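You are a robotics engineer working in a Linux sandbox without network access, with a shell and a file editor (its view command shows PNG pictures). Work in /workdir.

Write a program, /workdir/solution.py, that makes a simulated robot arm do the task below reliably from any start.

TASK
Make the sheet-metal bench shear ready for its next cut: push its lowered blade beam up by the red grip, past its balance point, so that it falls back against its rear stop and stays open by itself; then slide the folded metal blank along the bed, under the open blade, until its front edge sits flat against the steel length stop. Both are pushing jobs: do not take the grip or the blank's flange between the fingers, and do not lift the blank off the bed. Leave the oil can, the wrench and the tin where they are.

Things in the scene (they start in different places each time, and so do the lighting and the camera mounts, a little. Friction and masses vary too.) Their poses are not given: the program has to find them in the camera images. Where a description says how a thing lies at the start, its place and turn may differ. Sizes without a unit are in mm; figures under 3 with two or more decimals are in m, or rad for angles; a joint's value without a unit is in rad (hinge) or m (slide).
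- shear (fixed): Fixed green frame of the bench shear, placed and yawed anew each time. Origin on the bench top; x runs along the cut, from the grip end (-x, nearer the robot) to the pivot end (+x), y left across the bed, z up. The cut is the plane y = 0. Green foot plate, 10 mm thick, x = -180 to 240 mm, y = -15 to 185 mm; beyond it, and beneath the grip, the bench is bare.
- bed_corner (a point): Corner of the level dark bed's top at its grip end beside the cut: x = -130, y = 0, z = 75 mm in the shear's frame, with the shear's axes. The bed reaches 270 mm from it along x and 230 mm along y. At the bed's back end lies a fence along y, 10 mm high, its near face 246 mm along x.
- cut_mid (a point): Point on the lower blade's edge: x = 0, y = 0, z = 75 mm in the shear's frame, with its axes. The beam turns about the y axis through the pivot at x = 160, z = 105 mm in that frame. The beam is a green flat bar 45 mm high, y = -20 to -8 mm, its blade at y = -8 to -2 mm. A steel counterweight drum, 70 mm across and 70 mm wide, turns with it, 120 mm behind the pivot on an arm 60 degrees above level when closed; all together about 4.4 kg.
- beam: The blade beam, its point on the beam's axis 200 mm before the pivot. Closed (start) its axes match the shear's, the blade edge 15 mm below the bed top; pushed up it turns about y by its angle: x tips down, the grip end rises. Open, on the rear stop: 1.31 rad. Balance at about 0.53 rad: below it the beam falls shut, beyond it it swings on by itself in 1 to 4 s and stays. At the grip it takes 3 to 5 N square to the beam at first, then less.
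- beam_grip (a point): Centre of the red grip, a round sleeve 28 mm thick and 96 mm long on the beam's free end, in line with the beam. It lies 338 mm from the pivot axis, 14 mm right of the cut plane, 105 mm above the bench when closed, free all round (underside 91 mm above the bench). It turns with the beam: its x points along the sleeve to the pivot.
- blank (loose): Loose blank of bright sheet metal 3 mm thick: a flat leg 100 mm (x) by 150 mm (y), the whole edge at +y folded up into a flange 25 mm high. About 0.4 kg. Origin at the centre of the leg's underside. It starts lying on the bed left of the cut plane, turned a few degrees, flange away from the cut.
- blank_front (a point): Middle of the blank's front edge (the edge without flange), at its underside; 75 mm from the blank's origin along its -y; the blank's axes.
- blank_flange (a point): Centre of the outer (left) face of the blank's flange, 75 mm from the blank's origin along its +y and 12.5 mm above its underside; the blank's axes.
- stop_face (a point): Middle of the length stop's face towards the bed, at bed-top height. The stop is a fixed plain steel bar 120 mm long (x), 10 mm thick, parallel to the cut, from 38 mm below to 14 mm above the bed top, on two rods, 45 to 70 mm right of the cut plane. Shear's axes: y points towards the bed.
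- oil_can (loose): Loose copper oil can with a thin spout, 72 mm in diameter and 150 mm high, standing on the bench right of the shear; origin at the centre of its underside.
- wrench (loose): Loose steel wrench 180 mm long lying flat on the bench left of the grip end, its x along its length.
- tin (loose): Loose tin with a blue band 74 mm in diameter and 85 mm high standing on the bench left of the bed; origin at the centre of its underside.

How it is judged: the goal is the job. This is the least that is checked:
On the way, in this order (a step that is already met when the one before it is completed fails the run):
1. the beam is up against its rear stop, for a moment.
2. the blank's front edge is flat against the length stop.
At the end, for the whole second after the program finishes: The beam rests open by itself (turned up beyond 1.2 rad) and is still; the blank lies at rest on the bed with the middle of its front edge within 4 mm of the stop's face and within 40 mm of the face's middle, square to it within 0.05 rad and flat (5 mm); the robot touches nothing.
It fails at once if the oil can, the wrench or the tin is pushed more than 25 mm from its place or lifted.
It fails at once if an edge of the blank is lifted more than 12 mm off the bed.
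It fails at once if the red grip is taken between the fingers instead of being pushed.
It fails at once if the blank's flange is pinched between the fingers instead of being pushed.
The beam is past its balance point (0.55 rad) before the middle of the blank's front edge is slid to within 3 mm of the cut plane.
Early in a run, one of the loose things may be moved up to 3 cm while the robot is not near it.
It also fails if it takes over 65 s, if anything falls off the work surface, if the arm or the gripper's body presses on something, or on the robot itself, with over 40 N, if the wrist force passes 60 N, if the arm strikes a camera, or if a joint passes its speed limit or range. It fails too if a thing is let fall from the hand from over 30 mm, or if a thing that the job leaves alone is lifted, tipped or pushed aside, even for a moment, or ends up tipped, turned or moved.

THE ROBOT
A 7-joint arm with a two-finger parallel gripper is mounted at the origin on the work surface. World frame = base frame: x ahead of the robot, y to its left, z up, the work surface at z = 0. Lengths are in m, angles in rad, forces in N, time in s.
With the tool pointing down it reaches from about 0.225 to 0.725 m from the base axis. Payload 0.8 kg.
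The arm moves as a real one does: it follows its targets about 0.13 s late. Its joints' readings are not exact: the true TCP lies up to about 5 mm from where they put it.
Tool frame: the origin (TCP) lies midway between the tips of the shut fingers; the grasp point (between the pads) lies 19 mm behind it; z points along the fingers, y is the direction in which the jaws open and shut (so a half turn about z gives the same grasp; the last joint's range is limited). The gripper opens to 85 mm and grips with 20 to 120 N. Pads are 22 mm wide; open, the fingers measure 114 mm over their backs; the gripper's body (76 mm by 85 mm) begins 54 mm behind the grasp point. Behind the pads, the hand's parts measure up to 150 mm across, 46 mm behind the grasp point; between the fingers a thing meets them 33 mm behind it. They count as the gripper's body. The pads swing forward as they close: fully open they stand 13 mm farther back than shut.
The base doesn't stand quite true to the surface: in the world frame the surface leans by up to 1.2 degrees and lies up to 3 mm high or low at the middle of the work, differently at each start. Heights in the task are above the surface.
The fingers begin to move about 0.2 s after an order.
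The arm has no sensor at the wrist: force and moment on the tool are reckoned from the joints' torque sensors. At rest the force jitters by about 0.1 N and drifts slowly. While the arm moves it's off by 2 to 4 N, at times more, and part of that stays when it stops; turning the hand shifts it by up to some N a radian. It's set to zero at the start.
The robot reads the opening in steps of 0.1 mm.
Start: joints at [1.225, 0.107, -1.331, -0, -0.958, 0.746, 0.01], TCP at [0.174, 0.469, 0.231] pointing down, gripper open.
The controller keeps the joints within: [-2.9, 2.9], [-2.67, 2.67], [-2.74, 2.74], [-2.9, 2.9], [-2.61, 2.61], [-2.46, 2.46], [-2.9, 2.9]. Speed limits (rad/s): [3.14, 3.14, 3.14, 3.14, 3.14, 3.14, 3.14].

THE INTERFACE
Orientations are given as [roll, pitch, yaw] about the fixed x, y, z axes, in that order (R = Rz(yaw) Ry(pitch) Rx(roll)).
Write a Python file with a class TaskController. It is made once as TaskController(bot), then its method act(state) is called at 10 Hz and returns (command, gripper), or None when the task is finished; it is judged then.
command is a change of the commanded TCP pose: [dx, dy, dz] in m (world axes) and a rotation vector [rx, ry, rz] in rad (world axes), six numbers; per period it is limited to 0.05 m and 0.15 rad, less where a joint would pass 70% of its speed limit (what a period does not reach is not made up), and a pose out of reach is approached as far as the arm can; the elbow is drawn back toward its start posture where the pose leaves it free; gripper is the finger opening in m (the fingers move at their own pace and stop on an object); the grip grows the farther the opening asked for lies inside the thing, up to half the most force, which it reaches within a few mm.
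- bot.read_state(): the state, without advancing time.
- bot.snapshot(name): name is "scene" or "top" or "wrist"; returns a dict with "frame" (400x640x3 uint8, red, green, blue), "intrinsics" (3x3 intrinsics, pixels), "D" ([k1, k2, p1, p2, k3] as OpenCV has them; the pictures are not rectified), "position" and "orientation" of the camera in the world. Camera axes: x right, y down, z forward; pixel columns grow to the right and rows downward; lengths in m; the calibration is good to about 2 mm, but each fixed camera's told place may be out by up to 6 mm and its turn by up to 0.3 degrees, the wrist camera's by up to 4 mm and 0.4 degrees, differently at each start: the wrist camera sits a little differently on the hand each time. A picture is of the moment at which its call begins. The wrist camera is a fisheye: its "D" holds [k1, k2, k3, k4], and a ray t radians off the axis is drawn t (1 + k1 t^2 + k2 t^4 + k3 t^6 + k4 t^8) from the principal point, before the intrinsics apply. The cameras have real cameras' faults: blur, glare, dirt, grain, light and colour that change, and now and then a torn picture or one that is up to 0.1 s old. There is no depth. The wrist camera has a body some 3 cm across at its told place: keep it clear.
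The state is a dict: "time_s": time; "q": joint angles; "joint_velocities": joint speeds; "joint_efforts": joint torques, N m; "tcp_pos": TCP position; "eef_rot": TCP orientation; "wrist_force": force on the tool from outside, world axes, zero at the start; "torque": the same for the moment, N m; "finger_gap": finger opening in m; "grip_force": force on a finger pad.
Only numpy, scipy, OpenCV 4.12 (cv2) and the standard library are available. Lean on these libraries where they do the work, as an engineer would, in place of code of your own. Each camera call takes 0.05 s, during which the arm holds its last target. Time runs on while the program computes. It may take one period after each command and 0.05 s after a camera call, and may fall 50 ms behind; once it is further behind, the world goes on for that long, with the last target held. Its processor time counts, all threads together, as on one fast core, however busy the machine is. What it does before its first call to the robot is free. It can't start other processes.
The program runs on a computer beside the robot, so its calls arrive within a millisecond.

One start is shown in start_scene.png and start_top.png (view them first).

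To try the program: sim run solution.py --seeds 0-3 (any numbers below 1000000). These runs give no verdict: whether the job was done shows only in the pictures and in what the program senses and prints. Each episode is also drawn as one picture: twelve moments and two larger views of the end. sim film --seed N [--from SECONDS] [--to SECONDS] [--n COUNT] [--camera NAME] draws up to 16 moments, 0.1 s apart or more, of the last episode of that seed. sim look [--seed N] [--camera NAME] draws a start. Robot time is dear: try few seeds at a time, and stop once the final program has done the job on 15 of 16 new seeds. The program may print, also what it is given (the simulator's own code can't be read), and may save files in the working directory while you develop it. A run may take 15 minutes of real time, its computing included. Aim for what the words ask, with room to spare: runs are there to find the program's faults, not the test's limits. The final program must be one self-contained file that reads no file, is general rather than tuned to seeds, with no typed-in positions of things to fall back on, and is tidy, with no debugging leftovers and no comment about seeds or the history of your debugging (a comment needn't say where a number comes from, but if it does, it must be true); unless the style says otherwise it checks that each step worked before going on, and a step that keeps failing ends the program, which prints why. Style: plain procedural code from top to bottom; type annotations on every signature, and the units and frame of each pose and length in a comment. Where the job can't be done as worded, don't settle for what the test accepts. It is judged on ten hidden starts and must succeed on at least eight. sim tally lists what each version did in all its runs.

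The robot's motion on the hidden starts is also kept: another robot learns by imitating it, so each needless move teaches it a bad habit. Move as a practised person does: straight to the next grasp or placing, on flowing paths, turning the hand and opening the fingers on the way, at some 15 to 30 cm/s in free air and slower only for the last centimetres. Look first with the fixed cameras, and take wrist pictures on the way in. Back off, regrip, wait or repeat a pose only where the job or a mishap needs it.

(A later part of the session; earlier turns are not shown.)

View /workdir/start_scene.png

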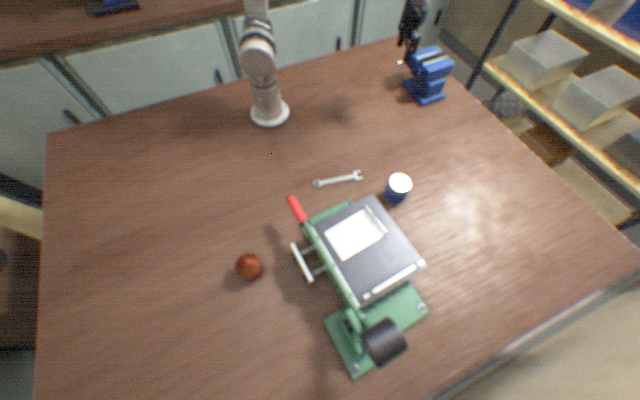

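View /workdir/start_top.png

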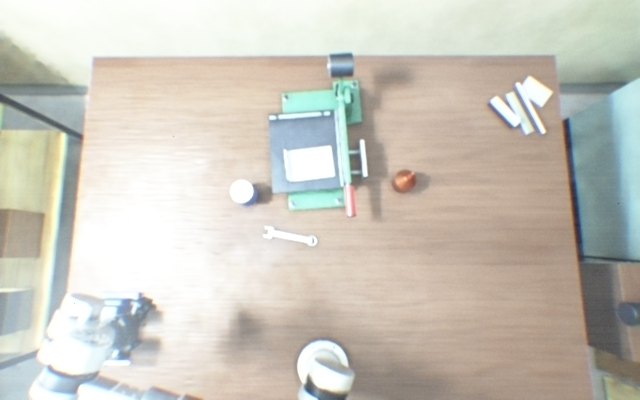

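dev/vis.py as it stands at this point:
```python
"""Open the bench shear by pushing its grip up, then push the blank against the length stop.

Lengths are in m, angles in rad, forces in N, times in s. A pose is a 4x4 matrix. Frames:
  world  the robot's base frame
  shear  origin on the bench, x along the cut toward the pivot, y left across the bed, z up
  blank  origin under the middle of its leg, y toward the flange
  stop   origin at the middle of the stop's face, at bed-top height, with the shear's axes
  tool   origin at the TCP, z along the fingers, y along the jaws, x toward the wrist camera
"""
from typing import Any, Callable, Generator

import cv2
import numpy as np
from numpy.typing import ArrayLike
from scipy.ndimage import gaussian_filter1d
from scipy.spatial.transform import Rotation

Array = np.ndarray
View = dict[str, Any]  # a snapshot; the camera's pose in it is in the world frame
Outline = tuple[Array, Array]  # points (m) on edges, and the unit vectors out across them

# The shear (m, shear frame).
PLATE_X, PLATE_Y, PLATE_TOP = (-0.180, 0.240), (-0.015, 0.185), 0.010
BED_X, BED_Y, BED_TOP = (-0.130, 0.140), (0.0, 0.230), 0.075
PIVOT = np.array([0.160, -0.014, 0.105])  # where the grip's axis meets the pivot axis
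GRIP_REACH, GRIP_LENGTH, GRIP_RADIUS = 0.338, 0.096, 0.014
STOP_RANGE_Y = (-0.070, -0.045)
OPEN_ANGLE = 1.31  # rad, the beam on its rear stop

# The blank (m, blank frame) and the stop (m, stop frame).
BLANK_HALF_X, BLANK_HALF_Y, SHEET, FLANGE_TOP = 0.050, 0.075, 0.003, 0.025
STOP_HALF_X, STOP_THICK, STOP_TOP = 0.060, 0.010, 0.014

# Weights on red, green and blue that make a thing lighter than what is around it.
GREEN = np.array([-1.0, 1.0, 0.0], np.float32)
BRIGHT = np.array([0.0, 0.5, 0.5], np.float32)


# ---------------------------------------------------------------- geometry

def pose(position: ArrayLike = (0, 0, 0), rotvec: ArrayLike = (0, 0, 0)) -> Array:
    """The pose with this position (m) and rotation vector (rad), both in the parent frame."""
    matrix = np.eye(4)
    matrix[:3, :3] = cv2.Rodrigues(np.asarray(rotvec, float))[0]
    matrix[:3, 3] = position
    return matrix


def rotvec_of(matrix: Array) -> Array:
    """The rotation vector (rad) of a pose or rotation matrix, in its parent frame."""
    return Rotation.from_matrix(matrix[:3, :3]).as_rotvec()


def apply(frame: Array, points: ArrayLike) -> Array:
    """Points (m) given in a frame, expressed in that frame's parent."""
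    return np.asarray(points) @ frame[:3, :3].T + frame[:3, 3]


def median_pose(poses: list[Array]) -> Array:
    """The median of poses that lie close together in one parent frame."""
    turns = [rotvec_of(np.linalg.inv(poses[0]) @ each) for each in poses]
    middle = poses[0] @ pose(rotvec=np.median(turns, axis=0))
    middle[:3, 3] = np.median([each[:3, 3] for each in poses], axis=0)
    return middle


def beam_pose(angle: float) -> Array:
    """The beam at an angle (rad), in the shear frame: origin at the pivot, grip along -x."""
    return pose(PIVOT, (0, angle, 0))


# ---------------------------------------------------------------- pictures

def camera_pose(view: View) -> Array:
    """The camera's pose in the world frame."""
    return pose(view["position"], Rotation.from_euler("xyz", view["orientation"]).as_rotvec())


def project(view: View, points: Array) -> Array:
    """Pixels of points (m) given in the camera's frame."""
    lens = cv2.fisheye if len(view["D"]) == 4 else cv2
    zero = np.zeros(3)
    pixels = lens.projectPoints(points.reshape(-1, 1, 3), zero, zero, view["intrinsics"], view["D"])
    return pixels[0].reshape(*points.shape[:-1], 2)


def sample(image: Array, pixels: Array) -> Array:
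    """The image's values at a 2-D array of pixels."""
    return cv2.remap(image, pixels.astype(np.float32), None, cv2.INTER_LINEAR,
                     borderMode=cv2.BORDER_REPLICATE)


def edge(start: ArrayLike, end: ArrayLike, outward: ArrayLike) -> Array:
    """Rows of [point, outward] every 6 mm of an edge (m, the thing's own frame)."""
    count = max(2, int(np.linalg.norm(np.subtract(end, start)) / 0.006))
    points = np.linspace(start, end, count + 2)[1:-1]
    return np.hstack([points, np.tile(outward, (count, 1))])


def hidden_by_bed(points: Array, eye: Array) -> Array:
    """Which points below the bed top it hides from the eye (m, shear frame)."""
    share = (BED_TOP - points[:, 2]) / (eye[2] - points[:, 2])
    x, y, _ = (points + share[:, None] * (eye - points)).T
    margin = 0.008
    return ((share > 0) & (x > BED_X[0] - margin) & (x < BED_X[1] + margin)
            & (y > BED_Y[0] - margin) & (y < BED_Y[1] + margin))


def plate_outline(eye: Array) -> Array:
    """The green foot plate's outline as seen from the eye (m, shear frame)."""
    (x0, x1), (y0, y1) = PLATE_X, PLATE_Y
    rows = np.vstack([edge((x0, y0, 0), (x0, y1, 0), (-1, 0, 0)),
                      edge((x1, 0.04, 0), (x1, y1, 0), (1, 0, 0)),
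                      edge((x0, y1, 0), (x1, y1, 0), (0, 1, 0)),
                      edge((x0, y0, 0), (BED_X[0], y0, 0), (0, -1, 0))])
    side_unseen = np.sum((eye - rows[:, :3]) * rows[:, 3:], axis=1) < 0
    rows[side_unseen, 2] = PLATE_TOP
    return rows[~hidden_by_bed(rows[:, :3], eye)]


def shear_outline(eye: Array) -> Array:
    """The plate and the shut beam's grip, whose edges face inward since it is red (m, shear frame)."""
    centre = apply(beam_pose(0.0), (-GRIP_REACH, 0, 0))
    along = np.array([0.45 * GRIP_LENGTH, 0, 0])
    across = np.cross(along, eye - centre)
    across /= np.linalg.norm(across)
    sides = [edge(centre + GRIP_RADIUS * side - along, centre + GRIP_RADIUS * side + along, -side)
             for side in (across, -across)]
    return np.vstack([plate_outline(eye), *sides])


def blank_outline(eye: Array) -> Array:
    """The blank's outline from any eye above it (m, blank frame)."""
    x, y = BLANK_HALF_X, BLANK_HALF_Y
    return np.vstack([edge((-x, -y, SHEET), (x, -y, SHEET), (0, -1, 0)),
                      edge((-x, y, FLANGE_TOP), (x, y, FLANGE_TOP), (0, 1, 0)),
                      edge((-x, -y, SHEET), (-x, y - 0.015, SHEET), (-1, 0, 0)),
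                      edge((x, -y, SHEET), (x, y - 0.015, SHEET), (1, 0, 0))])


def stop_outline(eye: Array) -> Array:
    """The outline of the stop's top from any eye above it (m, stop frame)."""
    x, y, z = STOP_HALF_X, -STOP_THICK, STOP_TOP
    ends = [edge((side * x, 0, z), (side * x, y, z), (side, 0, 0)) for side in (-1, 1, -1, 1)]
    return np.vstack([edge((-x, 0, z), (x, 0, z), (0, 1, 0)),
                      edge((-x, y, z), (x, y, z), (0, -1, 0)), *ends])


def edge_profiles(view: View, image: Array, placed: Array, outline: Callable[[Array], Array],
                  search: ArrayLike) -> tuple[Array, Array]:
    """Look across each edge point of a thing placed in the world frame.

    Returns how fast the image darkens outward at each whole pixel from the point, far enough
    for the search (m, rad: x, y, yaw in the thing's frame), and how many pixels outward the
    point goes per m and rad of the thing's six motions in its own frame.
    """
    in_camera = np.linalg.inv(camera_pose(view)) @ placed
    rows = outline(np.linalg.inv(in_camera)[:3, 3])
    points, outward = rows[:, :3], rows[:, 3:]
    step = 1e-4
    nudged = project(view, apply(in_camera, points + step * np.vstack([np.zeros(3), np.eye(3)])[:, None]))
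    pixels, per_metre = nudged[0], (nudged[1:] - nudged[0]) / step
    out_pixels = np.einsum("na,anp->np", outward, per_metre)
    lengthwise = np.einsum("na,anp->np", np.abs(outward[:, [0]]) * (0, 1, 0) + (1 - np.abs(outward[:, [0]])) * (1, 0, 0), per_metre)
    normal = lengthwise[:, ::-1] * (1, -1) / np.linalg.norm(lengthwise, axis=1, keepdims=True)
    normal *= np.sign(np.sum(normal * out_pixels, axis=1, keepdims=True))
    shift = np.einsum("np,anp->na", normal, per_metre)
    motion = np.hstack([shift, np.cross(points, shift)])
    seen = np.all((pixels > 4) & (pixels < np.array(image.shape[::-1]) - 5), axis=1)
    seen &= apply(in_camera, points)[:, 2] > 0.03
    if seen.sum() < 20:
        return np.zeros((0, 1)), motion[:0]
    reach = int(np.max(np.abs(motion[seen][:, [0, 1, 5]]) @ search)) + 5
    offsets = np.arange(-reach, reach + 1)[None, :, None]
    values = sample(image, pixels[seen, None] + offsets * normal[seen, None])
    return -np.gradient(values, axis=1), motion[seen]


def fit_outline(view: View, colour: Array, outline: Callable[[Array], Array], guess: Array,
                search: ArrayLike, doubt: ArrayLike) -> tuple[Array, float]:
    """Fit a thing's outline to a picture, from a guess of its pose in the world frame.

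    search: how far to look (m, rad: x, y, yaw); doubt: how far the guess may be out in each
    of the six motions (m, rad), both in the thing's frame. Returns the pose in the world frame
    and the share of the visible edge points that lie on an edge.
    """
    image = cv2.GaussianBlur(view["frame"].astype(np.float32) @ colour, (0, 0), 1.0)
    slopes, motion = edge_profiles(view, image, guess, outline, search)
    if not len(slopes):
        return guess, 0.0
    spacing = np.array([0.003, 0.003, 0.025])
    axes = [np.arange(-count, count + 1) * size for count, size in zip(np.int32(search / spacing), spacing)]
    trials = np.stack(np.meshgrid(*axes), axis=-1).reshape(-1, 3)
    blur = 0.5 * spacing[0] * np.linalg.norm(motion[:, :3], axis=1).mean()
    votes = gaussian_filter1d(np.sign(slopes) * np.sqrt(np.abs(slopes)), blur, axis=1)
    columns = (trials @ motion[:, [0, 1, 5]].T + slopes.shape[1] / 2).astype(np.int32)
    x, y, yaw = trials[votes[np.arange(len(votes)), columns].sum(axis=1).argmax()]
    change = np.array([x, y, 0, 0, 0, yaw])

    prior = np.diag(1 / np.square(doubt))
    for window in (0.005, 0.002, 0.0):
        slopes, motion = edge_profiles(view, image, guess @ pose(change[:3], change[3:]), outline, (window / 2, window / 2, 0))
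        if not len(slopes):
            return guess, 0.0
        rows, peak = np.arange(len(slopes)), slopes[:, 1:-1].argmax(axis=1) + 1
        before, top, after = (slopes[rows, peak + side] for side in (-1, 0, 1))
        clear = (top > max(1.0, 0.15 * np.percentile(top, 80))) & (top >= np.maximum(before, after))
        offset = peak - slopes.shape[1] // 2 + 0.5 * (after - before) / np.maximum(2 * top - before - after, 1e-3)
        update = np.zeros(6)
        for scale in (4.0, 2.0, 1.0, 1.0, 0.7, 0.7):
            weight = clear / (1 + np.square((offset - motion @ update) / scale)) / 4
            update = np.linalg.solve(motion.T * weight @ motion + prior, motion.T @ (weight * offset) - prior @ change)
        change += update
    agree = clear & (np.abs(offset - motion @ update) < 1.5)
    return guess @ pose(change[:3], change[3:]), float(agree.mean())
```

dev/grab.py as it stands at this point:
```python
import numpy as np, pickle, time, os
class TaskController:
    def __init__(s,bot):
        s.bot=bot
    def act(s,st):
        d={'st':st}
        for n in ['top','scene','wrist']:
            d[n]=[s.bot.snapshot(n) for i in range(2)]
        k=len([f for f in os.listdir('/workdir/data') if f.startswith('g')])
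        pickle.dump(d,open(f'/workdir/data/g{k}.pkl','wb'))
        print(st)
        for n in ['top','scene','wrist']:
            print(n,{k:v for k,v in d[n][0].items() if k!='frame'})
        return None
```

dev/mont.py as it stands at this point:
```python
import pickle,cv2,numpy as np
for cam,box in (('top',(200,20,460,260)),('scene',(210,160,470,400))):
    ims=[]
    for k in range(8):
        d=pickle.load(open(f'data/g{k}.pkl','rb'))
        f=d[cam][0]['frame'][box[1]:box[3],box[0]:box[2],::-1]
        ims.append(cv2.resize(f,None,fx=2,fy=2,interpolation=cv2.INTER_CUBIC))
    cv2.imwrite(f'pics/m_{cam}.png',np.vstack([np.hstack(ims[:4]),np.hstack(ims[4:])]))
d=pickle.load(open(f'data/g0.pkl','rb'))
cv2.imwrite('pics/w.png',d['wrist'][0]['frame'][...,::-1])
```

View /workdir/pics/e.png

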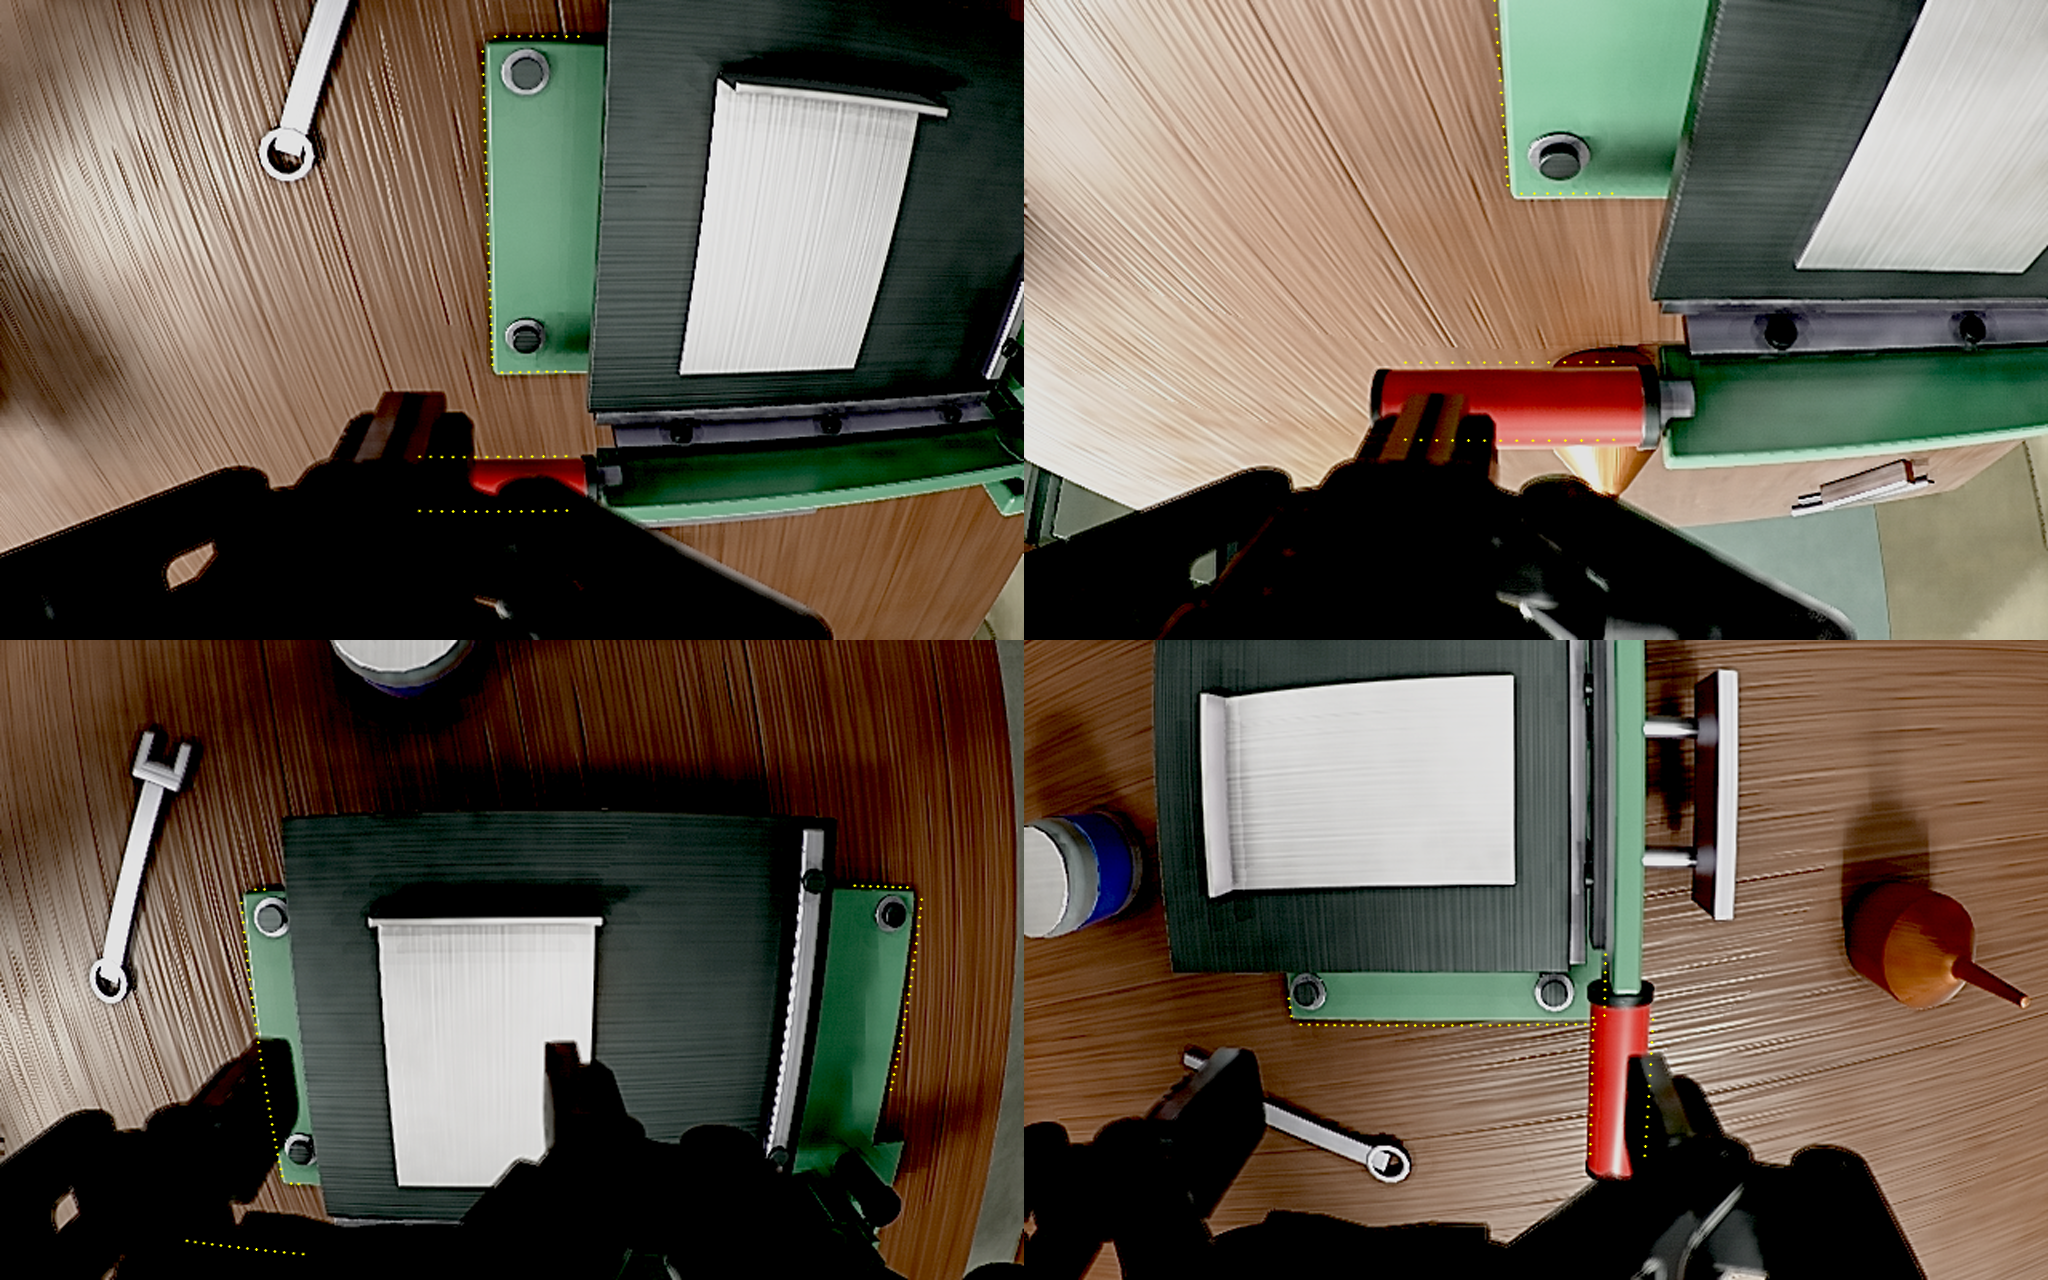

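```bash
cd /workdir; cat > solution.py <<'E'
"""Open the bench shear by pushing its grip up, then push the blank against the length stop.

Lengths are in m, angles in rad, forces in N, times in s. A pose is a 4x4 matrix. Frames:
  world  the robot's base frame
  shear  origin on the bench, x along the cut toward the pivot, y left across the bed, z up
  beam   origin at the pivot on the grip's axis, the grip along -x; the shear's axes when shut
  blank  origin under the middle of its leg, y toward the flange
  stop   origin at the middle of the stop's face, at bed-top height, with the shear's axes
  tool   origin at the TCP, z along the fingers, y along the jaws, x toward the wrist camera
"""
from dataclasses import dataclass
from typing import Any, Callable, Generator

import cv2
import numpy as np
from numpy.linalg import inv, norm
from numpy.typing import ArrayLike
from scipy.interpolate import BPoly
from scipy.ndimage import gaussian_filter1d
from scipy.spatial.transform import Rotation

Array = np.ndarray
View = dict[str, Any]  # a snapshot; the camera's pose in it is in the world frame
Command = tuple[Array, float]  # change of the TCP pose (m, rad, world axes); finger gap (m)
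Outline = Callable[[Array], Array]  # eye (m) -> edge rows, both in the thing's own frame

# The shear (m, shear frame).
PLATE_X, PLATE_Y, PLATE_TOP = (-0.180, 0.240), (-0.015, 0.185), 0.010
PLATE_BEVEL = 0.0015  # the green seen in pictures ends this far inside the plate's edges
BED_X, BED_Y, BED_TOP = (-0.130, 0.140), (0.0, 0.230), 0.075
PIVOT = (0.160, -0.014, 0.105)
STOP_RANGE_Y = (-0.070, -0.045)

# The beam (m, beam frame) and its angle on the rear stop (rad).
GRIP_REACH, GRIP_LENGTH, GRIP_RADIUS = 0.338, 0.096, 0.014
BAR_HALF_HEIGHT = 0.0225
OPEN_ANGLE = 1.31

# The blank (m, blank frame) and the stop (m, stop frame).
BLANK_HALF_X, BLANK_HALF_Y, SHEET, FLANGE_TOP = 0.050, 0.075, 0.003, 0.025
STOP_HALF_X, STOP_THICK, STOP_TOP = 0.060, 0.010, 0.014

# The robot. It starts pointing down, commanded to this place (m) and yaw (rad), world frame.
START_POSITION, START_YAW = (0.174, 0.469, 0.231), 1.215
PERIOD = 0.1  # s
PAD_HALF_WIDTH = 0.011  # m, along the tool's x
FREE_SPEED, ACCELERATION = 0.27, 0.6  # m/s, m/s^2
TURN_RADIUS = 0.25  # m of path that one rad of turning counts as
FORCE_LIMIT = 30.0  # N, more than any part of the job needs

# Lifting the grip on the side of the shut fingers.
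LIFT_TILT = 0.95  # rad, the fingers from the vertical
LIFT_OVERLAP = 0.022  # m, the fingertips beyond the line of contact, along the fingers
LIFT_CLEARANCE = 0.016  # m, below the height of contact while the fingers slip under
RELEASE_ANGLE = 0.80  # rad, well past the balance at 0.53

# Pushing the flange with the sides of both spread fingers.
PUSH_GAP = 0.055  # m between the pads
PAD_SETBACK = 0.004  # m, the tips behind the TCP at that gap, along the tool's z
PUSH_HEIGHT = 0.010  # m, the tips above the bed
PUSH_CLEARANCE = 0.012  # m, behind the flange while the fingers come down, blank frame
SEAT_RANGE = 0.009  # m, either side of where the stop is expected, along the shear's y
SEAT_SPEED, SEAT_FORCE = 0.015, 5.0  # m/s; N above the force of sliding

# Weights on red, green and blue that make a thing lighter than what lies around it.
GREEN = np.array([-1.0, 1.0, 0.0], np.float32)
BRIGHT = np.array([0.0, 0.5, 0.5], np.float32)
FIXED_CAMERAS = ("top", "scene")


class StepFailed(Exception):
    """A step of the job did not work; the message says why."""


@dataclass
class Arm:
    """The robot and what it was last told."""
    bot: Any
    state: dict[str, Any]  # the latest reading
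    target: Array  # commanded TCP pose, world frame
    gap: float  # commanded finger gap, m


# ---------------------------------------------------------------- geometry

def pose(position: ArrayLike = (0, 0, 0), rotvec: ArrayLike = (0, 0, 0)) -> Array:
    """The pose with this position (m) and rotation vector (rad), both in the parent frame."""
    matrix = np.eye(4)
    matrix[:3, :3] = cv2.Rodrigues(np.asarray(rotvec, float))[0]
    matrix[:3, 3] = position
    return matrix


def rotvec_of(matrix: Array) -> Array:
    """The rotation vector (rad) of a pose, in its parent frame."""
    return Rotation.from_matrix(matrix[:3, :3]).as_rotvec()


def apply(frame: Array, points: ArrayLike) -> Array:
    """Points (m) given in a frame, expressed in that frame's parent."""
    return np.asarray(points) @ frame[:3, :3].T + frame[:3, 3]


def blend(start: Array, end: Array, share: float) -> Array:
    """The pose a share of the way between two poses of one parent frame."""
    between = start @ pose(rotvec=share * rotvec_of(start.T @ end @ np.diag([1, 1, 1, 0])))
    between[:3, 3] = start[:3, 3] + share * (end[:3, 3] - start[:3, 3])
    return between


def median_pose(poses: list[Array]) -> Array:
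    """The median of poses that lie close together in one parent frame."""
    middle = poses[0] @ pose(rotvec=np.median([rotvec_of(inv(poses[0]) @ each) for each in poses], axis=0))
    middle[:3, 3] = np.median([each[:3, 3] for each in poses], axis=0)
    return middle


def pointing_down(yaw: float) -> Array:
    """The tool at its parent frame's origin, pointing down, with this yaw (rad)."""
    return pose(rotvec=(0, 0, yaw)) @ pose(rotvec=(np.pi, 0, 0))


def beam_pose(angle: float) -> Array:
    """The beam's pose in the shear frame at this angle (rad)."""
    return pose(PIVOT, (0, angle, 0))


def lifting_pose(angle: float) -> Array:
    """The tool's pose in the shear frame with its shut fingers under the grip at this angle (rad).

    The fingers slope down from the left, their upper side flat against the sleeve. As the beam
    rises they swing in that plane, which keeps the wrist toward the robot.
    """
    swing = 0.2 + 0.3 * angle  # rad, about the tool's x
    at_grip = pose((-GRIP_REACH - 0.005, 0, 0), (-LIFT_TILT, 0, 0)) @ pointing_down(np.pi / 2)
    return (beam_pose(angle) @ at_grip @ pose(rotvec=(-swing, 0, 0))
            @ pose((GRIP_RADIUS + PAD_HALF_WIDTH, 0, LIFT_OVERLAP)))


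def pushing_pose(clearance: float) -> Array:
    """The tool's pose in the blank frame with its spread fingers this far (m) behind the flange."""
    return (pose((0, BLANK_HALF_Y + PAD_HALF_WIDTH + clearance, PUSH_HEIGHT - PAD_SETBACK))
            @ pointing_down(np.pi / 2))


# ---------------------------------------------------------------- pictures

def camera_pose(view: View) -> Array:
    """The camera's pose in the world frame."""
    return pose(view["position"], Rotation.from_euler("xyz", view["orientation"]).as_rotvec())


def project(view: View, points: Array) -> Array:
    """The pixels of points (m, world frame)."""
    lens = cv2.fisheye if len(view["D"]) == 4 else cv2
    ahead = apply(inv(camera_pose(view)), points).reshape(-1, 1, 3)
    pixels = lens.projectPoints(ahead, np.zeros(3), np.zeros(3), view["intrinsics"], view["D"])[0]
    return pixels.reshape(*points.shape[:-1], 2)


def sample(image: Array, pixels: Array) -> Array:
    """The image's values at a 2-D array of pixels."""
    return cv2.remap(image, pixels.astype(np.float32), None, cv2.INTER_LINEAR,
                     borderMode=cv2.BORDER_REPLICATE)


def redness(view: View) -> Array:
    """Red less green as a share of the brightness: high on the grip, negative on the frame."""
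    frame = cv2.GaussianBlur(view["frame"], (0, 0), 1.2).astype(np.float32)
    return -(frame @ GREEN) / (frame @ np.ones(3, np.float32) + 30)


def edge(start: ArrayLike, end: ArrayLike, darker: ArrayLike) -> Array:
    """Rows of [point, way to the darker side, way along the edge], every 6 mm (m, own frame)."""
    along = np.subtract(end, start)
    count = max(4, int(norm(along) / 0.006))
    points = np.linspace(start, end, count + 2)[1:-1]
    return np.hstack([points, np.tile([*darker, *along / norm(along)], (count, 1))])


def shear_outline(eye: Array) -> Array:
    """The edges of the foot plate and the shut beam's grip that the eye sees (m, shear frame)."""
    (x0, x1), (y0, y1) = PLATE_X, PLATE_Y
    plate = np.vstack([edge((x0, y0, 0), (x0, y1, 0), (-1, 0, 0)),
                       edge((x1, 0.04, 0), (x1, y1, 0), (1, 0, 0)),
                       edge((x0, y1, 0), (x1, y1, 0), (0, 1, 0)),
                       edge((x0, y0, 0), (BED_X[0], y0, 0), (0, -1, 0))])
    points, outward = plate[:, :3], plate[:, 3:6]
    points -= PLATE_BEVEL * outward
    points[np.sum((eye - points) * outward, axis=1) < 0, 2] = PLATE_TOP
    x, y, _ = (points + (eye - points) * (BED_TOP - points[:, 2:]) / (eye[2] - points[:, 2:])).T
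    behind_bed = (x > BED_X[0] - 0.008) & (x < BED_X[1] + 0.008) & (y < BED_Y[1] + 0.008)

    centre, along = apply(beam_pose(0.0), (-GRIP_REACH, 0, 0)), np.array([0.45 * GRIP_LENGTH, 0, 0])
    across = np.cross(along, eye - centre) / norm(np.cross(along, eye - centre))
    grip = [edge(centre + GRIP_RADIUS * side - along, centre + GRIP_RADIUS * side + along, -side)
            for side in (across, -across)]
    return np.vstack([plate[~behind_bed], *grip])


def blank_outline(eye: Array) -> Array:
    """The blank's edges, the same from any eye above it (m, blank frame)."""
    x, y = BLANK_HALF_X, BLANK_HALF_Y
    return np.vstack([edge((-x, -y, SHEET), (x, -y, SHEET), (0, -1, 0)),
                      edge((-x, y, FLANGE_TOP), (x, y, FLANGE_TOP), (0, 1, 0)),
                      edge((-x, -y, SHEET), (-x, y - 0.015, SHEET), (-1, 0, 0)),
                      edge((x, -y, SHEET), (x, y - 0.015, SHEET), (1, 0, 0))])


def stop_outline(eye: Array) -> Array:
    """The edges of the stop's top, the same from any eye above it (m, stop frame)."""
    x, y, z = STOP_HALF_X, -STOP_THICK, STOP_TOP
    return np.vstack([edge((-x, 0, z), (x, 0, z), (0, 1, 0)),
                      edge((-x, y, z), (x, y, z), (0, -1, 0)),
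                      edge((-x, 0, z), (-x, y, z), (-1, 0, 0)),
                      edge((x, 0, z), (x, y, z), (1, 0, 0))])


def edge_profiles(view: View, image: Array, outline: Outline, placed: Array,
                  search: ArrayLike) -> tuple[Array, Array]:
    """Look across each edge point of a thing whose pose in the world frame is `placed`.

    Returns how fast the image darkens at each pixel across the edge, far enough for the search
    (m, m, rad: x, y, yaw in the thing's frame), and how many pixels that way the point goes
    per m and rad of the six motions in the thing's frame. Both are empty if it is out of view.
    """
    rows = outline(apply(inv(placed), view["position"]))
    points, darker, along = rows[:, :3], rows[:, 3:6], rows[:, 6:]
    nudge = 1e-4  # m
    nudged = project(view, apply(placed, points + nudge * np.eye(4, 3, -1)[:, None]))
    pixels, per_metre = nudged[0], (nudged[1:] - nudged[0]) / nudge
    normal = np.einsum("na,anp->np", along, per_metre)[:, ::-1] * (1, -1)
    normal /= norm(normal, axis=1, keepdims=True)
    normal *= np.sign(np.einsum("np,na,anp->n", normal, darker, per_metre))[:, None]
    shift = np.einsum("np,anp->na", normal, per_metre)
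    motion = np.hstack([shift, np.cross(points, shift)])
    seen = np.all((pixels > 4) & (pixels < np.array(image.shape[::-1]) - 5), axis=1)
    if seen.sum() < 30:
        return np.zeros((0, 1)), motion[:0]
    reach = int(np.max(np.abs(motion[seen][:, [0, 1, 5]]) @ search)) + 4  # pixels
    offsets = np.arange(-reach, reach + 1)[:, None]
    values = sample(image, pixels[seen, None] + offsets * normal[seen, None])
    return -np.gradient(values, axis=1), motion[seen]


def fit_outline(view: View, colour: Array, outline: Outline, guess: Array,
                search: ArrayLike, doubt: ArrayLike) -> tuple[Array, float]:
    """Fit a thing's outline to a picture, from a guess of its pose in the world frame.

    search is how far to look (m, m, rad: x, y, yaw) and doubt how far the guess may be out in
    each of the six motions (m, rad), both in the thing's frame. Returns the pose in the world
    frame and the share of the outline's points in view that lie on an edge.
    """
    image = cv2.GaussianBlur(view["frame"].astype(np.float32) @ colour, (0, 0), 1.0)
    slopes, motion = edge_profiles(view, image, outline, guess, search)
    if not len(slopes):
        return guess, 0.0

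    # All edge points vote over a grid of shifts and turns.
    spacing = np.array([0.003, 0.003, 0.025])  # m, m, rad
    axes = [size * np.arange(-count, count + 1) for size, count in zip(spacing, np.int32(search / spacing))]
    trials = np.stack(np.meshgrid(*axes), axis=-1).reshape(-1, 3)
    blur = 0.5 * spacing[0] * norm(motion[:, :3], axis=1).mean()  # pixels
    votes = gaussian_filter1d(np.sign(slopes) * np.sqrt(np.abs(slopes)), blur, axis=1)
    columns = (trials @ motion[:, [0, 1, 5]].T + slopes.shape[1] / 2).astype(np.int32)
    x, y, yaw = trials[votes[np.arange(len(votes)), columns].sum(axis=1).argmax()]
    change = np.array([x, y, 0, 0, 0, yaw])  # m, rad, in the guess's frame

    # Reweighted least squares then draws the outline onto the nearest edges.
    prior = np.diag(1 / np.square(doubt))
    for window in (0.003, 0.001, 0.0):  # m
        slopes, motion = edge_profiles(view, image, outline, guess @ pose(change[:3], change[3:]),
                                       (window, window, 0))
        if not len(slopes):
            return guess, 0.0
        peak = slopes[:, 1:-1].argmax(axis=1) + 1
        before, top, after = (slopes[np.arange(len(slopes)), peak + side] for side in (-1, 0, 1))
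        clear = (top > max(1.0, 0.15 * np.percentile(top, 80))) & (top >= np.maximum(before, after))
        offset = peak - slopes.shape[1] // 2 + (after - before) / np.maximum(4 * top - 2 * (before + after), 1e-3)
        update = np.zeros(6)
        for scale in (4.0, 2.0, 1.0, 1.0, 0.7, 0.7):  # pixels
            weight = 0.25 * clear / (1 + np.square((offset - motion @ update) / scale))
            update = np.linalg.solve(motion.T * weight @ motion + prior,
                                     motion.T @ (weight * offset) - prior @ change)
        change += update
    on_edge = clear & (np.abs(offset - motion @ update) < 1.5)
    return guess @ pose(change[:3], change[3:]), float(on_edge.mean())


def rough_shear(views: list[View]) -> Array:
    """The shear's rough pose in the world frame: a red spot with the green frame beyond it."""
    images = [redness(view) for view in views]
    grip = apply(beam_pose(0.0), (-GRIP_REACH, 0, 0))  # m, shear frame
    spots = []  # m, world frame
    for view, image in zip(views, images):
        contrast = cv2.blur(image, (5, 5)) - cv2.blur(image, (25, 25))
        peaks = np.argwhere((contrast == cv2.dilate(contrast, np.ones((15, 15)))) & (contrast > 0.015))
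        if not len(peaks):
            continue
        pixels = peaks[np.argsort(-contrast[tuple(peaks.T)]), ::-1].astype(float)
        rays = cv2.undistortPoints(pixels[:, None], view["intrinsics"], view["D"])[:, 0]
        rays = np.column_stack([rays, np.ones(len(rays))]) @ camera_pose(view)[:3, :3].T
        places = view["position"] + rays * (grip[2] - view["position"][2]) / rays[:, 2:]
        spots += list(places[(places[:, 0] > 0.15) & (norm(places[:, :2], axis=1) < 0.8)][:3])
    if not spots:
        raise StepFailed("no red grip is seen within reach")

    red = np.linspace(grip - (0.04, 0, 0), grip + (0.04, 0, 0), 6)
    green = np.vstack([np.linspace((-0.165, 0.03, PLATE_TOP), (-0.165, 0.175, PLATE_TOP), 6),
                       np.linspace((0.225, 0.03, PLATE_TOP), (0.225, 0.175, PLATE_TOP), 6),
                       np.linspace(PIVOT, grip + (0.06, 0, 0), 10) + (0, 0, BAR_HALF_HEIGHT)])
    trials = [pose(spot, (0, 0, yaw)) @ pose(-grip + (slide, 0, 0))
              for spot in spots for yaw in np.arange(-0.8, 0.81, 0.06) for slide in (-0.03, 0, 0.03)]
    points = np.array([apply(trial, np.vstack([red, green])) for trial in trials])
    values = sum(sample(image, project(view, points)) for view, image in zip(views, images))
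    return trials[np.argmax(0.5 * values[:, :len(red)].mean(axis=1) - values[:, len(red):].mean(axis=1))]


def beam_angle(view: View, shear: Array) -> tuple[float, float]:
    """The beam's angle (rad) in a picture, and how clearly its red grip and green bar show there.

    shear is the shear's pose in the world frame.
    """
    angles = np.arange(0.0, OPEN_ANGLE + 0.1, 0.02)
    reaches = np.concatenate([GRIP_REACH + np.linspace(-0.04, 0.04, 6), np.linspace(0.12, 0.27, 6)])
    axis = np.outer(-reaches, (1, 0, 0))  # m, beam frame
    points = np.array([apply(shear @ beam_pose(angle), axis) for angle in angles])
    values = sample(redness(view), project(view, points))
    clarity = values[:, :6].mean(axis=1) - values[:, 6:].mean(axis=1)
    return float(angles[clarity.argmax()]), float(clarity.max())


# ---------------------------------------------------------------- motion

def curve(start: Array, end: Array, leave: ArrayLike = (0, 0, 0), arrive: ArrayLike = (0, 0, 0),
          turned_by: float = 1.0) -> list[Array]:
    """Poses along a Bezier curve between two poses, all in one frame.

    leave and arrive (m) are its handles at the two ends; the hand has made its whole turn
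    after the share turned_by of the curve.
    """
    handles = np.array([start[:3, 3], start[:3, 3] + leave, end[:3, 3] + arrive, end[:3, 3]])
    shares = np.linspace(0, 1, 41)
    turn = rotvec_of(inv(start) @ end)
    poses = [start @ pose(rotvec=turn * share * share * (3 - 2 * share))
             for share in np.minimum(shares / turned_by, 1)]
    for each, position in zip(poses, BPoly(handles[:, None], [0, 1])(shares)):
        each[:3, 3] = position
    return poses


def paced(path: list[Array], first: float, top: float, last: float) -> list[Array]:
    """One pose a period along a path, in its frame, at these first, top and last speeds (m/s)."""
    lengths = [max(norm(b[:3, 3] - a[:3, 3]), TURN_RADIUS * norm(rotvec_of(inv(a) @ b)), 1e-6)
               for a, b in zip(path, path[1:])]
    done = np.concatenate([[0], np.cumsum(lengths)])  # m along the path
    speeds = np.minimum(top, np.sqrt(np.minimum(first ** 2 + 2 * ACCELERATION * done,
                                                last ** 2 + 2 * ACCELERATION * (done[-1] - done))))
    times = np.concatenate([[0], np.cumsum(2 * np.diff(done) / (speeds[:-1] + speeds[1:]))])
    count = max(1, round(times[-1] / PERIOD))
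    places = np.interp(np.linspace(0, times[-1], count + 1)[1:], times, np.arange(len(path)))
    lower = np.minimum(places.astype(int), len(path) - 2)
    return [blend(path[index], path[index + 1], place - index) for index, place in zip(lower, places)]


def move(arm: Arm, target: Array) -> Generator[Command, None, None]:
    """Spend one period going to a TCP pose (world frame), and check that nothing is in the way."""
    shift, turn = target[:3, 3] - arm.target[:3, 3], rotvec_of(target @ inv(arm.target))
    share = 1 / max(1.0, norm(shift) / 0.045, norm(turn) / 0.14)
    arm.target = blend(arm.target, target, share)
    yield share * np.concatenate([shift, turn]), arm.gap
    if norm(arm.state["wrist_force"]) > FORCE_LIMIT:
        raise StepFailed(f"the hand is blocked, with {norm(arm.state['wrist_force']):.0f} N on it")


# ---------------------------------------------------------------- the job

def survey(arm: Arm) -> tuple[Array, Array]:
    """Look with the fixed cameras. Returns the shear's pose (world frame) and the stop's (shear frame)."""
    for _ in range(3):
        views = [arm.bot.snapshot(name) for name in FIXED_CAMERAS]
        rough = rough_shear(views)
        shears, stops = [], []
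        for view in views:
            shear, shear_fit = fit_outline(view, GREEN, shear_outline, rough, (0.03, 0.027, 0.1),
                                           (0.03, 0.03, 0.002, 0.005, 0.005, 0.2))
            beside_bed = shear @ pose((0, np.mean(STOP_RANGE_Y), BED_TOP))
            stop, stop_fit = fit_outline(view, BRIGHT, stop_outline, beside_bed, (0.07, 0.016, 0),
                                         (0.1, 0.1, 1e-4, 1e-4, 1e-4, 1e-4))
            print("dbg survey", shear_fit, stop_fit, (inv(shear) @ stop)[:3, 3])
            if shear_fit > 0.7:
                shears.append(shear)
                stops += [inv(shear) @ stop] if stop_fit > 0.7 else []
        if stops:
            return median_pose(shears), median_pose(stops)
    raise StepFailed("the shear and its length stop are not found in the fixed cameras' pictures")


def reach_under_grip(arm: Arm, shear: Array) -> Generator[Command, None, Array]:
    """Slip the shut fingers under the grip. Returns the shear's pose (world frame), refined on the way."""
    arm.gap = 0.0
    under = pose((0, 0, -LIFT_CLEARANCE)) @ lifting_pose(0.0)  # shear frame
    start = inv(shear) @ arm.target
    path = curve(start, under, (0.1, 0, 0) if start[0, 3] < under[0, 3] else (-0.1, 0, 0.1), -0.2 * under[:3, 2], turned_by=0.8)
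    sightings, pictures_at = [shear], [0.22, 0.16, 0.11]  # m still to go
    for waypoint in paced(path, 0.0, FREE_SPEED, 0.02):
        if pictures_at and norm(waypoint[:3, 3] - under[:3, 3]) + 0.04 < pictures_at[0]:
            pictures_at.pop(0)
            seen, fit = fit_outline(arm.bot.snapshot("wrist"), GREEN, shear_outline, sightings[0],
                                    (0.022, 0.022, 0), (0.02, 0.02, 0.005, 0.005, 0.005, 0.01))
            print("dbg shear", round(fit, 2), np.round((inv(sightings[0]) @ seen)[:3, 3] * 1e3, 1))
            sightings += [seen] if fit > 0.5 else []
        shear = blend(shear, median_pose(sightings), 0.5)
        yield from move(arm, shear @ waypoint)
    return shear


def lift_beam(arm: Arm, shear: Array) -> Generator[Command, None, None]:
    """Rise to the grip and push it round the pivot, past the balance. shear: pose in the world frame."""
    arc = [lifting_pose(angle) for angle in np.linspace(0, RELEASE_ANGLE, 41)]  # shear frame
    rise = paced(curve(inv(shear) @ arm.target, arc[0]), 0.04, 0.06, 0.06)
    for waypoint in rise + paced(arc, 0.06, 0.2, 0.05):
        yield from move(arm, shear @ waypoint)


def see_blank(view: View, guess: Array, search: ArrayLike) -> tuple[Array, float]:
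    """The blank's pose (world frame) and the quality of its fit, from a guess of that pose."""
    return fit_outline(view, BRIGHT, blank_outline, guess, search, (0.1, 0.1, 0.005, 0.002, 0.002, 0.3))


def reach_behind_blank(arm: Arm, shear: Array, blank: Array) -> Generator[Command, None, Array]:
    """Come down behind the flange, looking at the blank on the way.

    shear and blank are poses in the world frame; returns the blank's as the wrist camera saw it.
    """
    behind = pushing_pose(PUSH_CLEARANCE)  # blank frame
    start = inv(blank) @ arm.target
    path = curve(start, behind, (0, 0.11, 0), (0, 0.01, 0.15), turned_by=0.7)
    sightings = []
    for waypoint in paced(path, 0.05, FREE_SPEED, 0.03):
        if waypoint[1, 3] > start[1, 3] + 0.04:
            arm.gap = PUSH_GAP
        if waypoint[1, 3] > 0.03 and len(sightings) < 3:
            seen, fit = see_blank(arm.bot.snapshot("wrist"), blank, (0.04, 0.04, 0.1))
            print("dbg blank", round(fit, 2), np.round((inv(shear) @ seen)[:3, 3] * 1e3, 1), np.round(rotvec_of(inv(shear) @ seen), 3), np.round(waypoint[:3, 3] * 1e3))
            sightings += [seen] if fit > 0.65 else []
        if sightings:
            blank = blend(blank, median_pose(sightings), 0.5)
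        yield from move(arm, blank @ waypoint)
    return blank


def push_to_stop(arm: Arm, stop: Array, blank: Array) -> Generator[Command, None, None]:
    """Slide the blank to the stop and feel it seat. stop and blank are poses in the world frame."""
    start = inv(stop) @ arm.target
    touching = inv(stop) @ blank @ pushing_pose(0.0)  # stop frame, as are the poses below
    near = pose((0, BLANK_HALF_Y + SEAT_RANGE, 0)) @ pushing_pose(0.0)
    sideways = 0.2 * (touching[1, 3] - near[1, 3])
    near[0, 3] = np.clip(0.0, touching[0, 3] - sideways, touching[0, 3] + sideways)
    near[2, 3] = touching[2, 3]
    for waypoint in (paced(curve(start, touching), 0.03, 0.05, 0.05)
                     + paced(curve(touching, near), 0.05, 0.12, SEAT_SPEED)):
        yield from move(arm, stop @ waypoint)
    forces = []
    for travel in np.arange(1, 2.5 * SEAT_RANGE / (SEAT_SPEED * PERIOD)) * SEAT_SPEED * PERIOD:
        forces.append(arm.state["wrist_force"] @ stop[:3, 1])
        if forces[-1] > np.median(forces) + SEAT_FORCE:
            print("dbg seat", np.round(forces, 1), (apply(inv(stop), arm.state["tcp_pos"]) - near[:3, 3])[1] + SEAT_RANGE)
            return
        yield from move(arm, stop @ pose((0, -travel, 0)) @ near)
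    raise StepFailed("the blank does not meet the stop")


def job(arm: Arm) -> Generator[Command, None, None]:
    """The whole job, one command a period."""
    shear, stop = survey(arm)
    blank, fit = see_blank(arm.bot.snapshot("top"), shear @ pose((-0.03, 0.115, BED_TOP)), (0.05, 0.04, 0.15))
    blank = inv(shear) @ blank
    print("dbg top blank", fit, blank[:3, 3])
    shear = yield from reach_under_grip(arm, shear)
    yield from lift_beam(arm, shear)
    blank = yield from reach_behind_blank(arm, shear, shear @ blank)
    for name in FIXED_CAMERAS:
        print("dbg beam", beam_angle(arm.bot.snapshot(name), shear))
    yield from push_to_stop(arm, shear @ stop, blank)
    here = inv(shear) @ arm.target
    for waypoint in paced(curve(here, pose((0, 0.03, 0.06)) @ here, (0, 0.025, 0), (0, 0, -0.04)), 0.04, 0.15, 0.0):
        yield from move(arm, shear @ waypoint)
    for _ in range(3):
        yield from move(arm, arm.target)
    for name in ("top", "scene", "wrist"):
        seen, fit = see_blank(arm.bot.snapshot(name), shear @ stop @ pose((0, BLANK_HALF_Y, 0)), (0.02, 0.02, 0.1))
        print("dbg end", name, fit, np.round((inv(shear @ stop) @ seen)[:3, 3] * 1e3, 1), np.round(rotvec_of(inv(shear) @ seen), 3))


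class TaskController:
    """Hands out the job's commands, and says why if the job has to be given up."""

    def __init__(self, bot: Any) -> None:
        self.arm = Arm(bot, {}, pose(START_POSITION) @ pointing_down(START_YAW), 0.0)
        self.commands = job(self.arm)

    def act(self, state: dict[str, Any]) -> Command | None:
        self.arm.state = state
        try:
            return next(self.commands, None)
        except StepFailed as failure:
            print(f"Stopped: {failure}.")
            return None
E
python3 - <<'E'
s=open('/workdir/solution.py').read()
s=s.replace("rotvec_of(start.T @ end @ np.diag([1, 1, 1, 0]))","rotvec_of(inv(start) @ end)")
open('/workdir/solution.py','w').write(s)
E
cat > dev/rec_tail.py <<'E'

import pickle as _pk, os as _os, time as _tm
_Inner=TaskController
class _Bot:
    def __init__(s,b): s.b=b; s.pics=[]; s.t=0
    def snapshot(s,n):
        v=s.b.snapshot(n); s.pics.append((n,s.t,v)); return v
    def read_state(s): return s.b.read_state()
class TaskController:
    def __init__(s,bot): s.bot=_Bot(bot); s.c=_Inner(s.bot); s.log=[]
    def act(s,st):
        s.bot.t=st['time_s']; t=_tm.process_time()
        c=s.c.act(st); s.log.append((st,s.c.arm.target.copy(),_tm.process_time()-t))
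        if c is None:
            for n in ('top','scene','wrist'): s.bot.snapshot(n)
            k=len([f for f in _os.listdir('/workdir/data') if f.startswith('r')])
            _pk.dump((s.log,s.bot.pics),open(f'/workdir/data/r{k}.pkl','wb')); print('rec',k)
        return c
E
cat > dev/go.sh <<'E'
cd /workdir; cat solution.py dev/rec_tail.py > dev/rec.py; sim run dev/rec.py --seeds $1
E
cat > dev/t5.py <<'E'
import sys,pickle,time;sys.path.insert(0,'.')
from solution import *
np.set_printoptions(precision=3,suppress=True)
for a in (0,.4,.8): print(lifting_pose(a))
class B:
    def snapshot(s,n): return d[n][0]
for k in range(8):
    d=pickle.load(open(f'data/g{k}.pkl','rb'));t=time.process_time()
    S,P=survey(Arm(B(),{},None,0));print(S[:3,3],rotvec_of(S),time.process_time()-t,[beam_angle(d[n][0],S) for n in FIXED_CAMERAS])
E
OMP_NUM_THREADS=1 python3 dev/t5.py
```

```text
[[ 0.     0.98   0.199 -0.179]
 [ 0.582  0.162 -0.797 -0.017]
 [-0.813  0.116 -0.57   0.072]
 [ 0.     0.     0.     1.   ]]
[[-0.317  0.946  0.075 -0.162]
 [ 0.582  0.256 -0.772 -0.016]
 [-0.749 -0.201 -0.631  0.206]
 [ 0.     0.     0.     1.   ]]
[[-0.584  0.808 -0.081 -0.095]
 [ 0.582  0.346 -0.736 -0.016]
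 [-0.567 -0.476 -0.672  0.322]
 [ 0.     0.     0.     1.   ]]
dbg survey 0.9107142857142857 1.0 [-0.037 -0.061  0.075]
dbg survey 0.7647058823529411 0.9791666666666666 [-0.031 -0.062  0.075]
[0.589 0.139 0.   ] [0.    0.    0.223] 0.38297937999999987 [(0.1, 0.3123566806316376), (0.0, 0.14712388813495636)]
dbg survey 0.8482142857142857 1.0 [-0.04  -0.06   0.075]
dbg survey 0.9615384615384616 1.0 [-0.043 -0.061  0.075]
[ 0.671 -0.114  0.001] [ 0.001 -0.     0.069] 0.2222094670000001 [(0.1, 0.29150155186653137), (0.04, 0.3291279971599579)]
dbg survey 0.9642857142857143 0.9791666666666666 [-0.041 -0.053  0.075]
dbg survey 0.9902912621359223 1.0 [-0.038 -0.052  0.075]
[ 0.57  -0.188  0.001] [ 0.001 -0.    -0.15 ] 0.1876488030000001 [(0.16, 0.31628909707069397), (0.06, 0.3365536630153656)]
dbg survey 0.8482142857142857 1.0 [-0.038 -0.051  0.075]
dbg survey 0.7572815533980582 0.8125 [-0.03  -0.052  0.075]
[0.651 0.023 0.001] [ 0.001 -0.001 -0.19 ] 0.21266494300000005 [(0.12, 0.2306680679321289), (0.12, 0.08350163698196411)]
dbg survey 0.9196428571428571 1.0 [-0.039 -0.061  0.075]
dbg survey 0.9320388349514563 1.0 [-0.04  -0.061  0.075]
[ 0.695 -0.057  0.001] [ 0.001  0.001 -0.162] 0.22464940899999997 [(0.04, 0.32283419370651245), (0.04, 0.2336796522140503)]
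dbg survey 0.8928571428571429 1.0 [-0.04  -0.062  0.075]
dbg survey 0.9029126213592233 1.0 [-0.038 -0.062  0.075]
[ 0.621 -0.046  0.001] [ 0.001  0.    -0.066] 0.1538503790000001 [(0.08, 0.2527100443840027), (0.02, 0.26347047090530396)]
dbg survey 0.9196428571428571 1.0 [-0.04  -0.054  0.075]
dbg survey 0.9809523809523809 1.0 [-0.039 -0.055  0.075]
[ 0.688 -0.181  0.001] [ 0.001  0.    -0.018] 0.13152069000000033 [(0.06, 0.32538121938705444), (0.02, 0.1926766037940979)]
dbg survey 0.8928571428571429 1.0 [-0.04  -0.05   0.075]
dbg survey 0.8932038834951457 1.0 [-0.041 -0.051  0.075]
[0.684 0.005 0.001] [ 0.001 -0.    -0.09 ] 0.1754135240000001 [(0.0, 0.29098090529441833), (0.04, 0.25833895802497864)]
```

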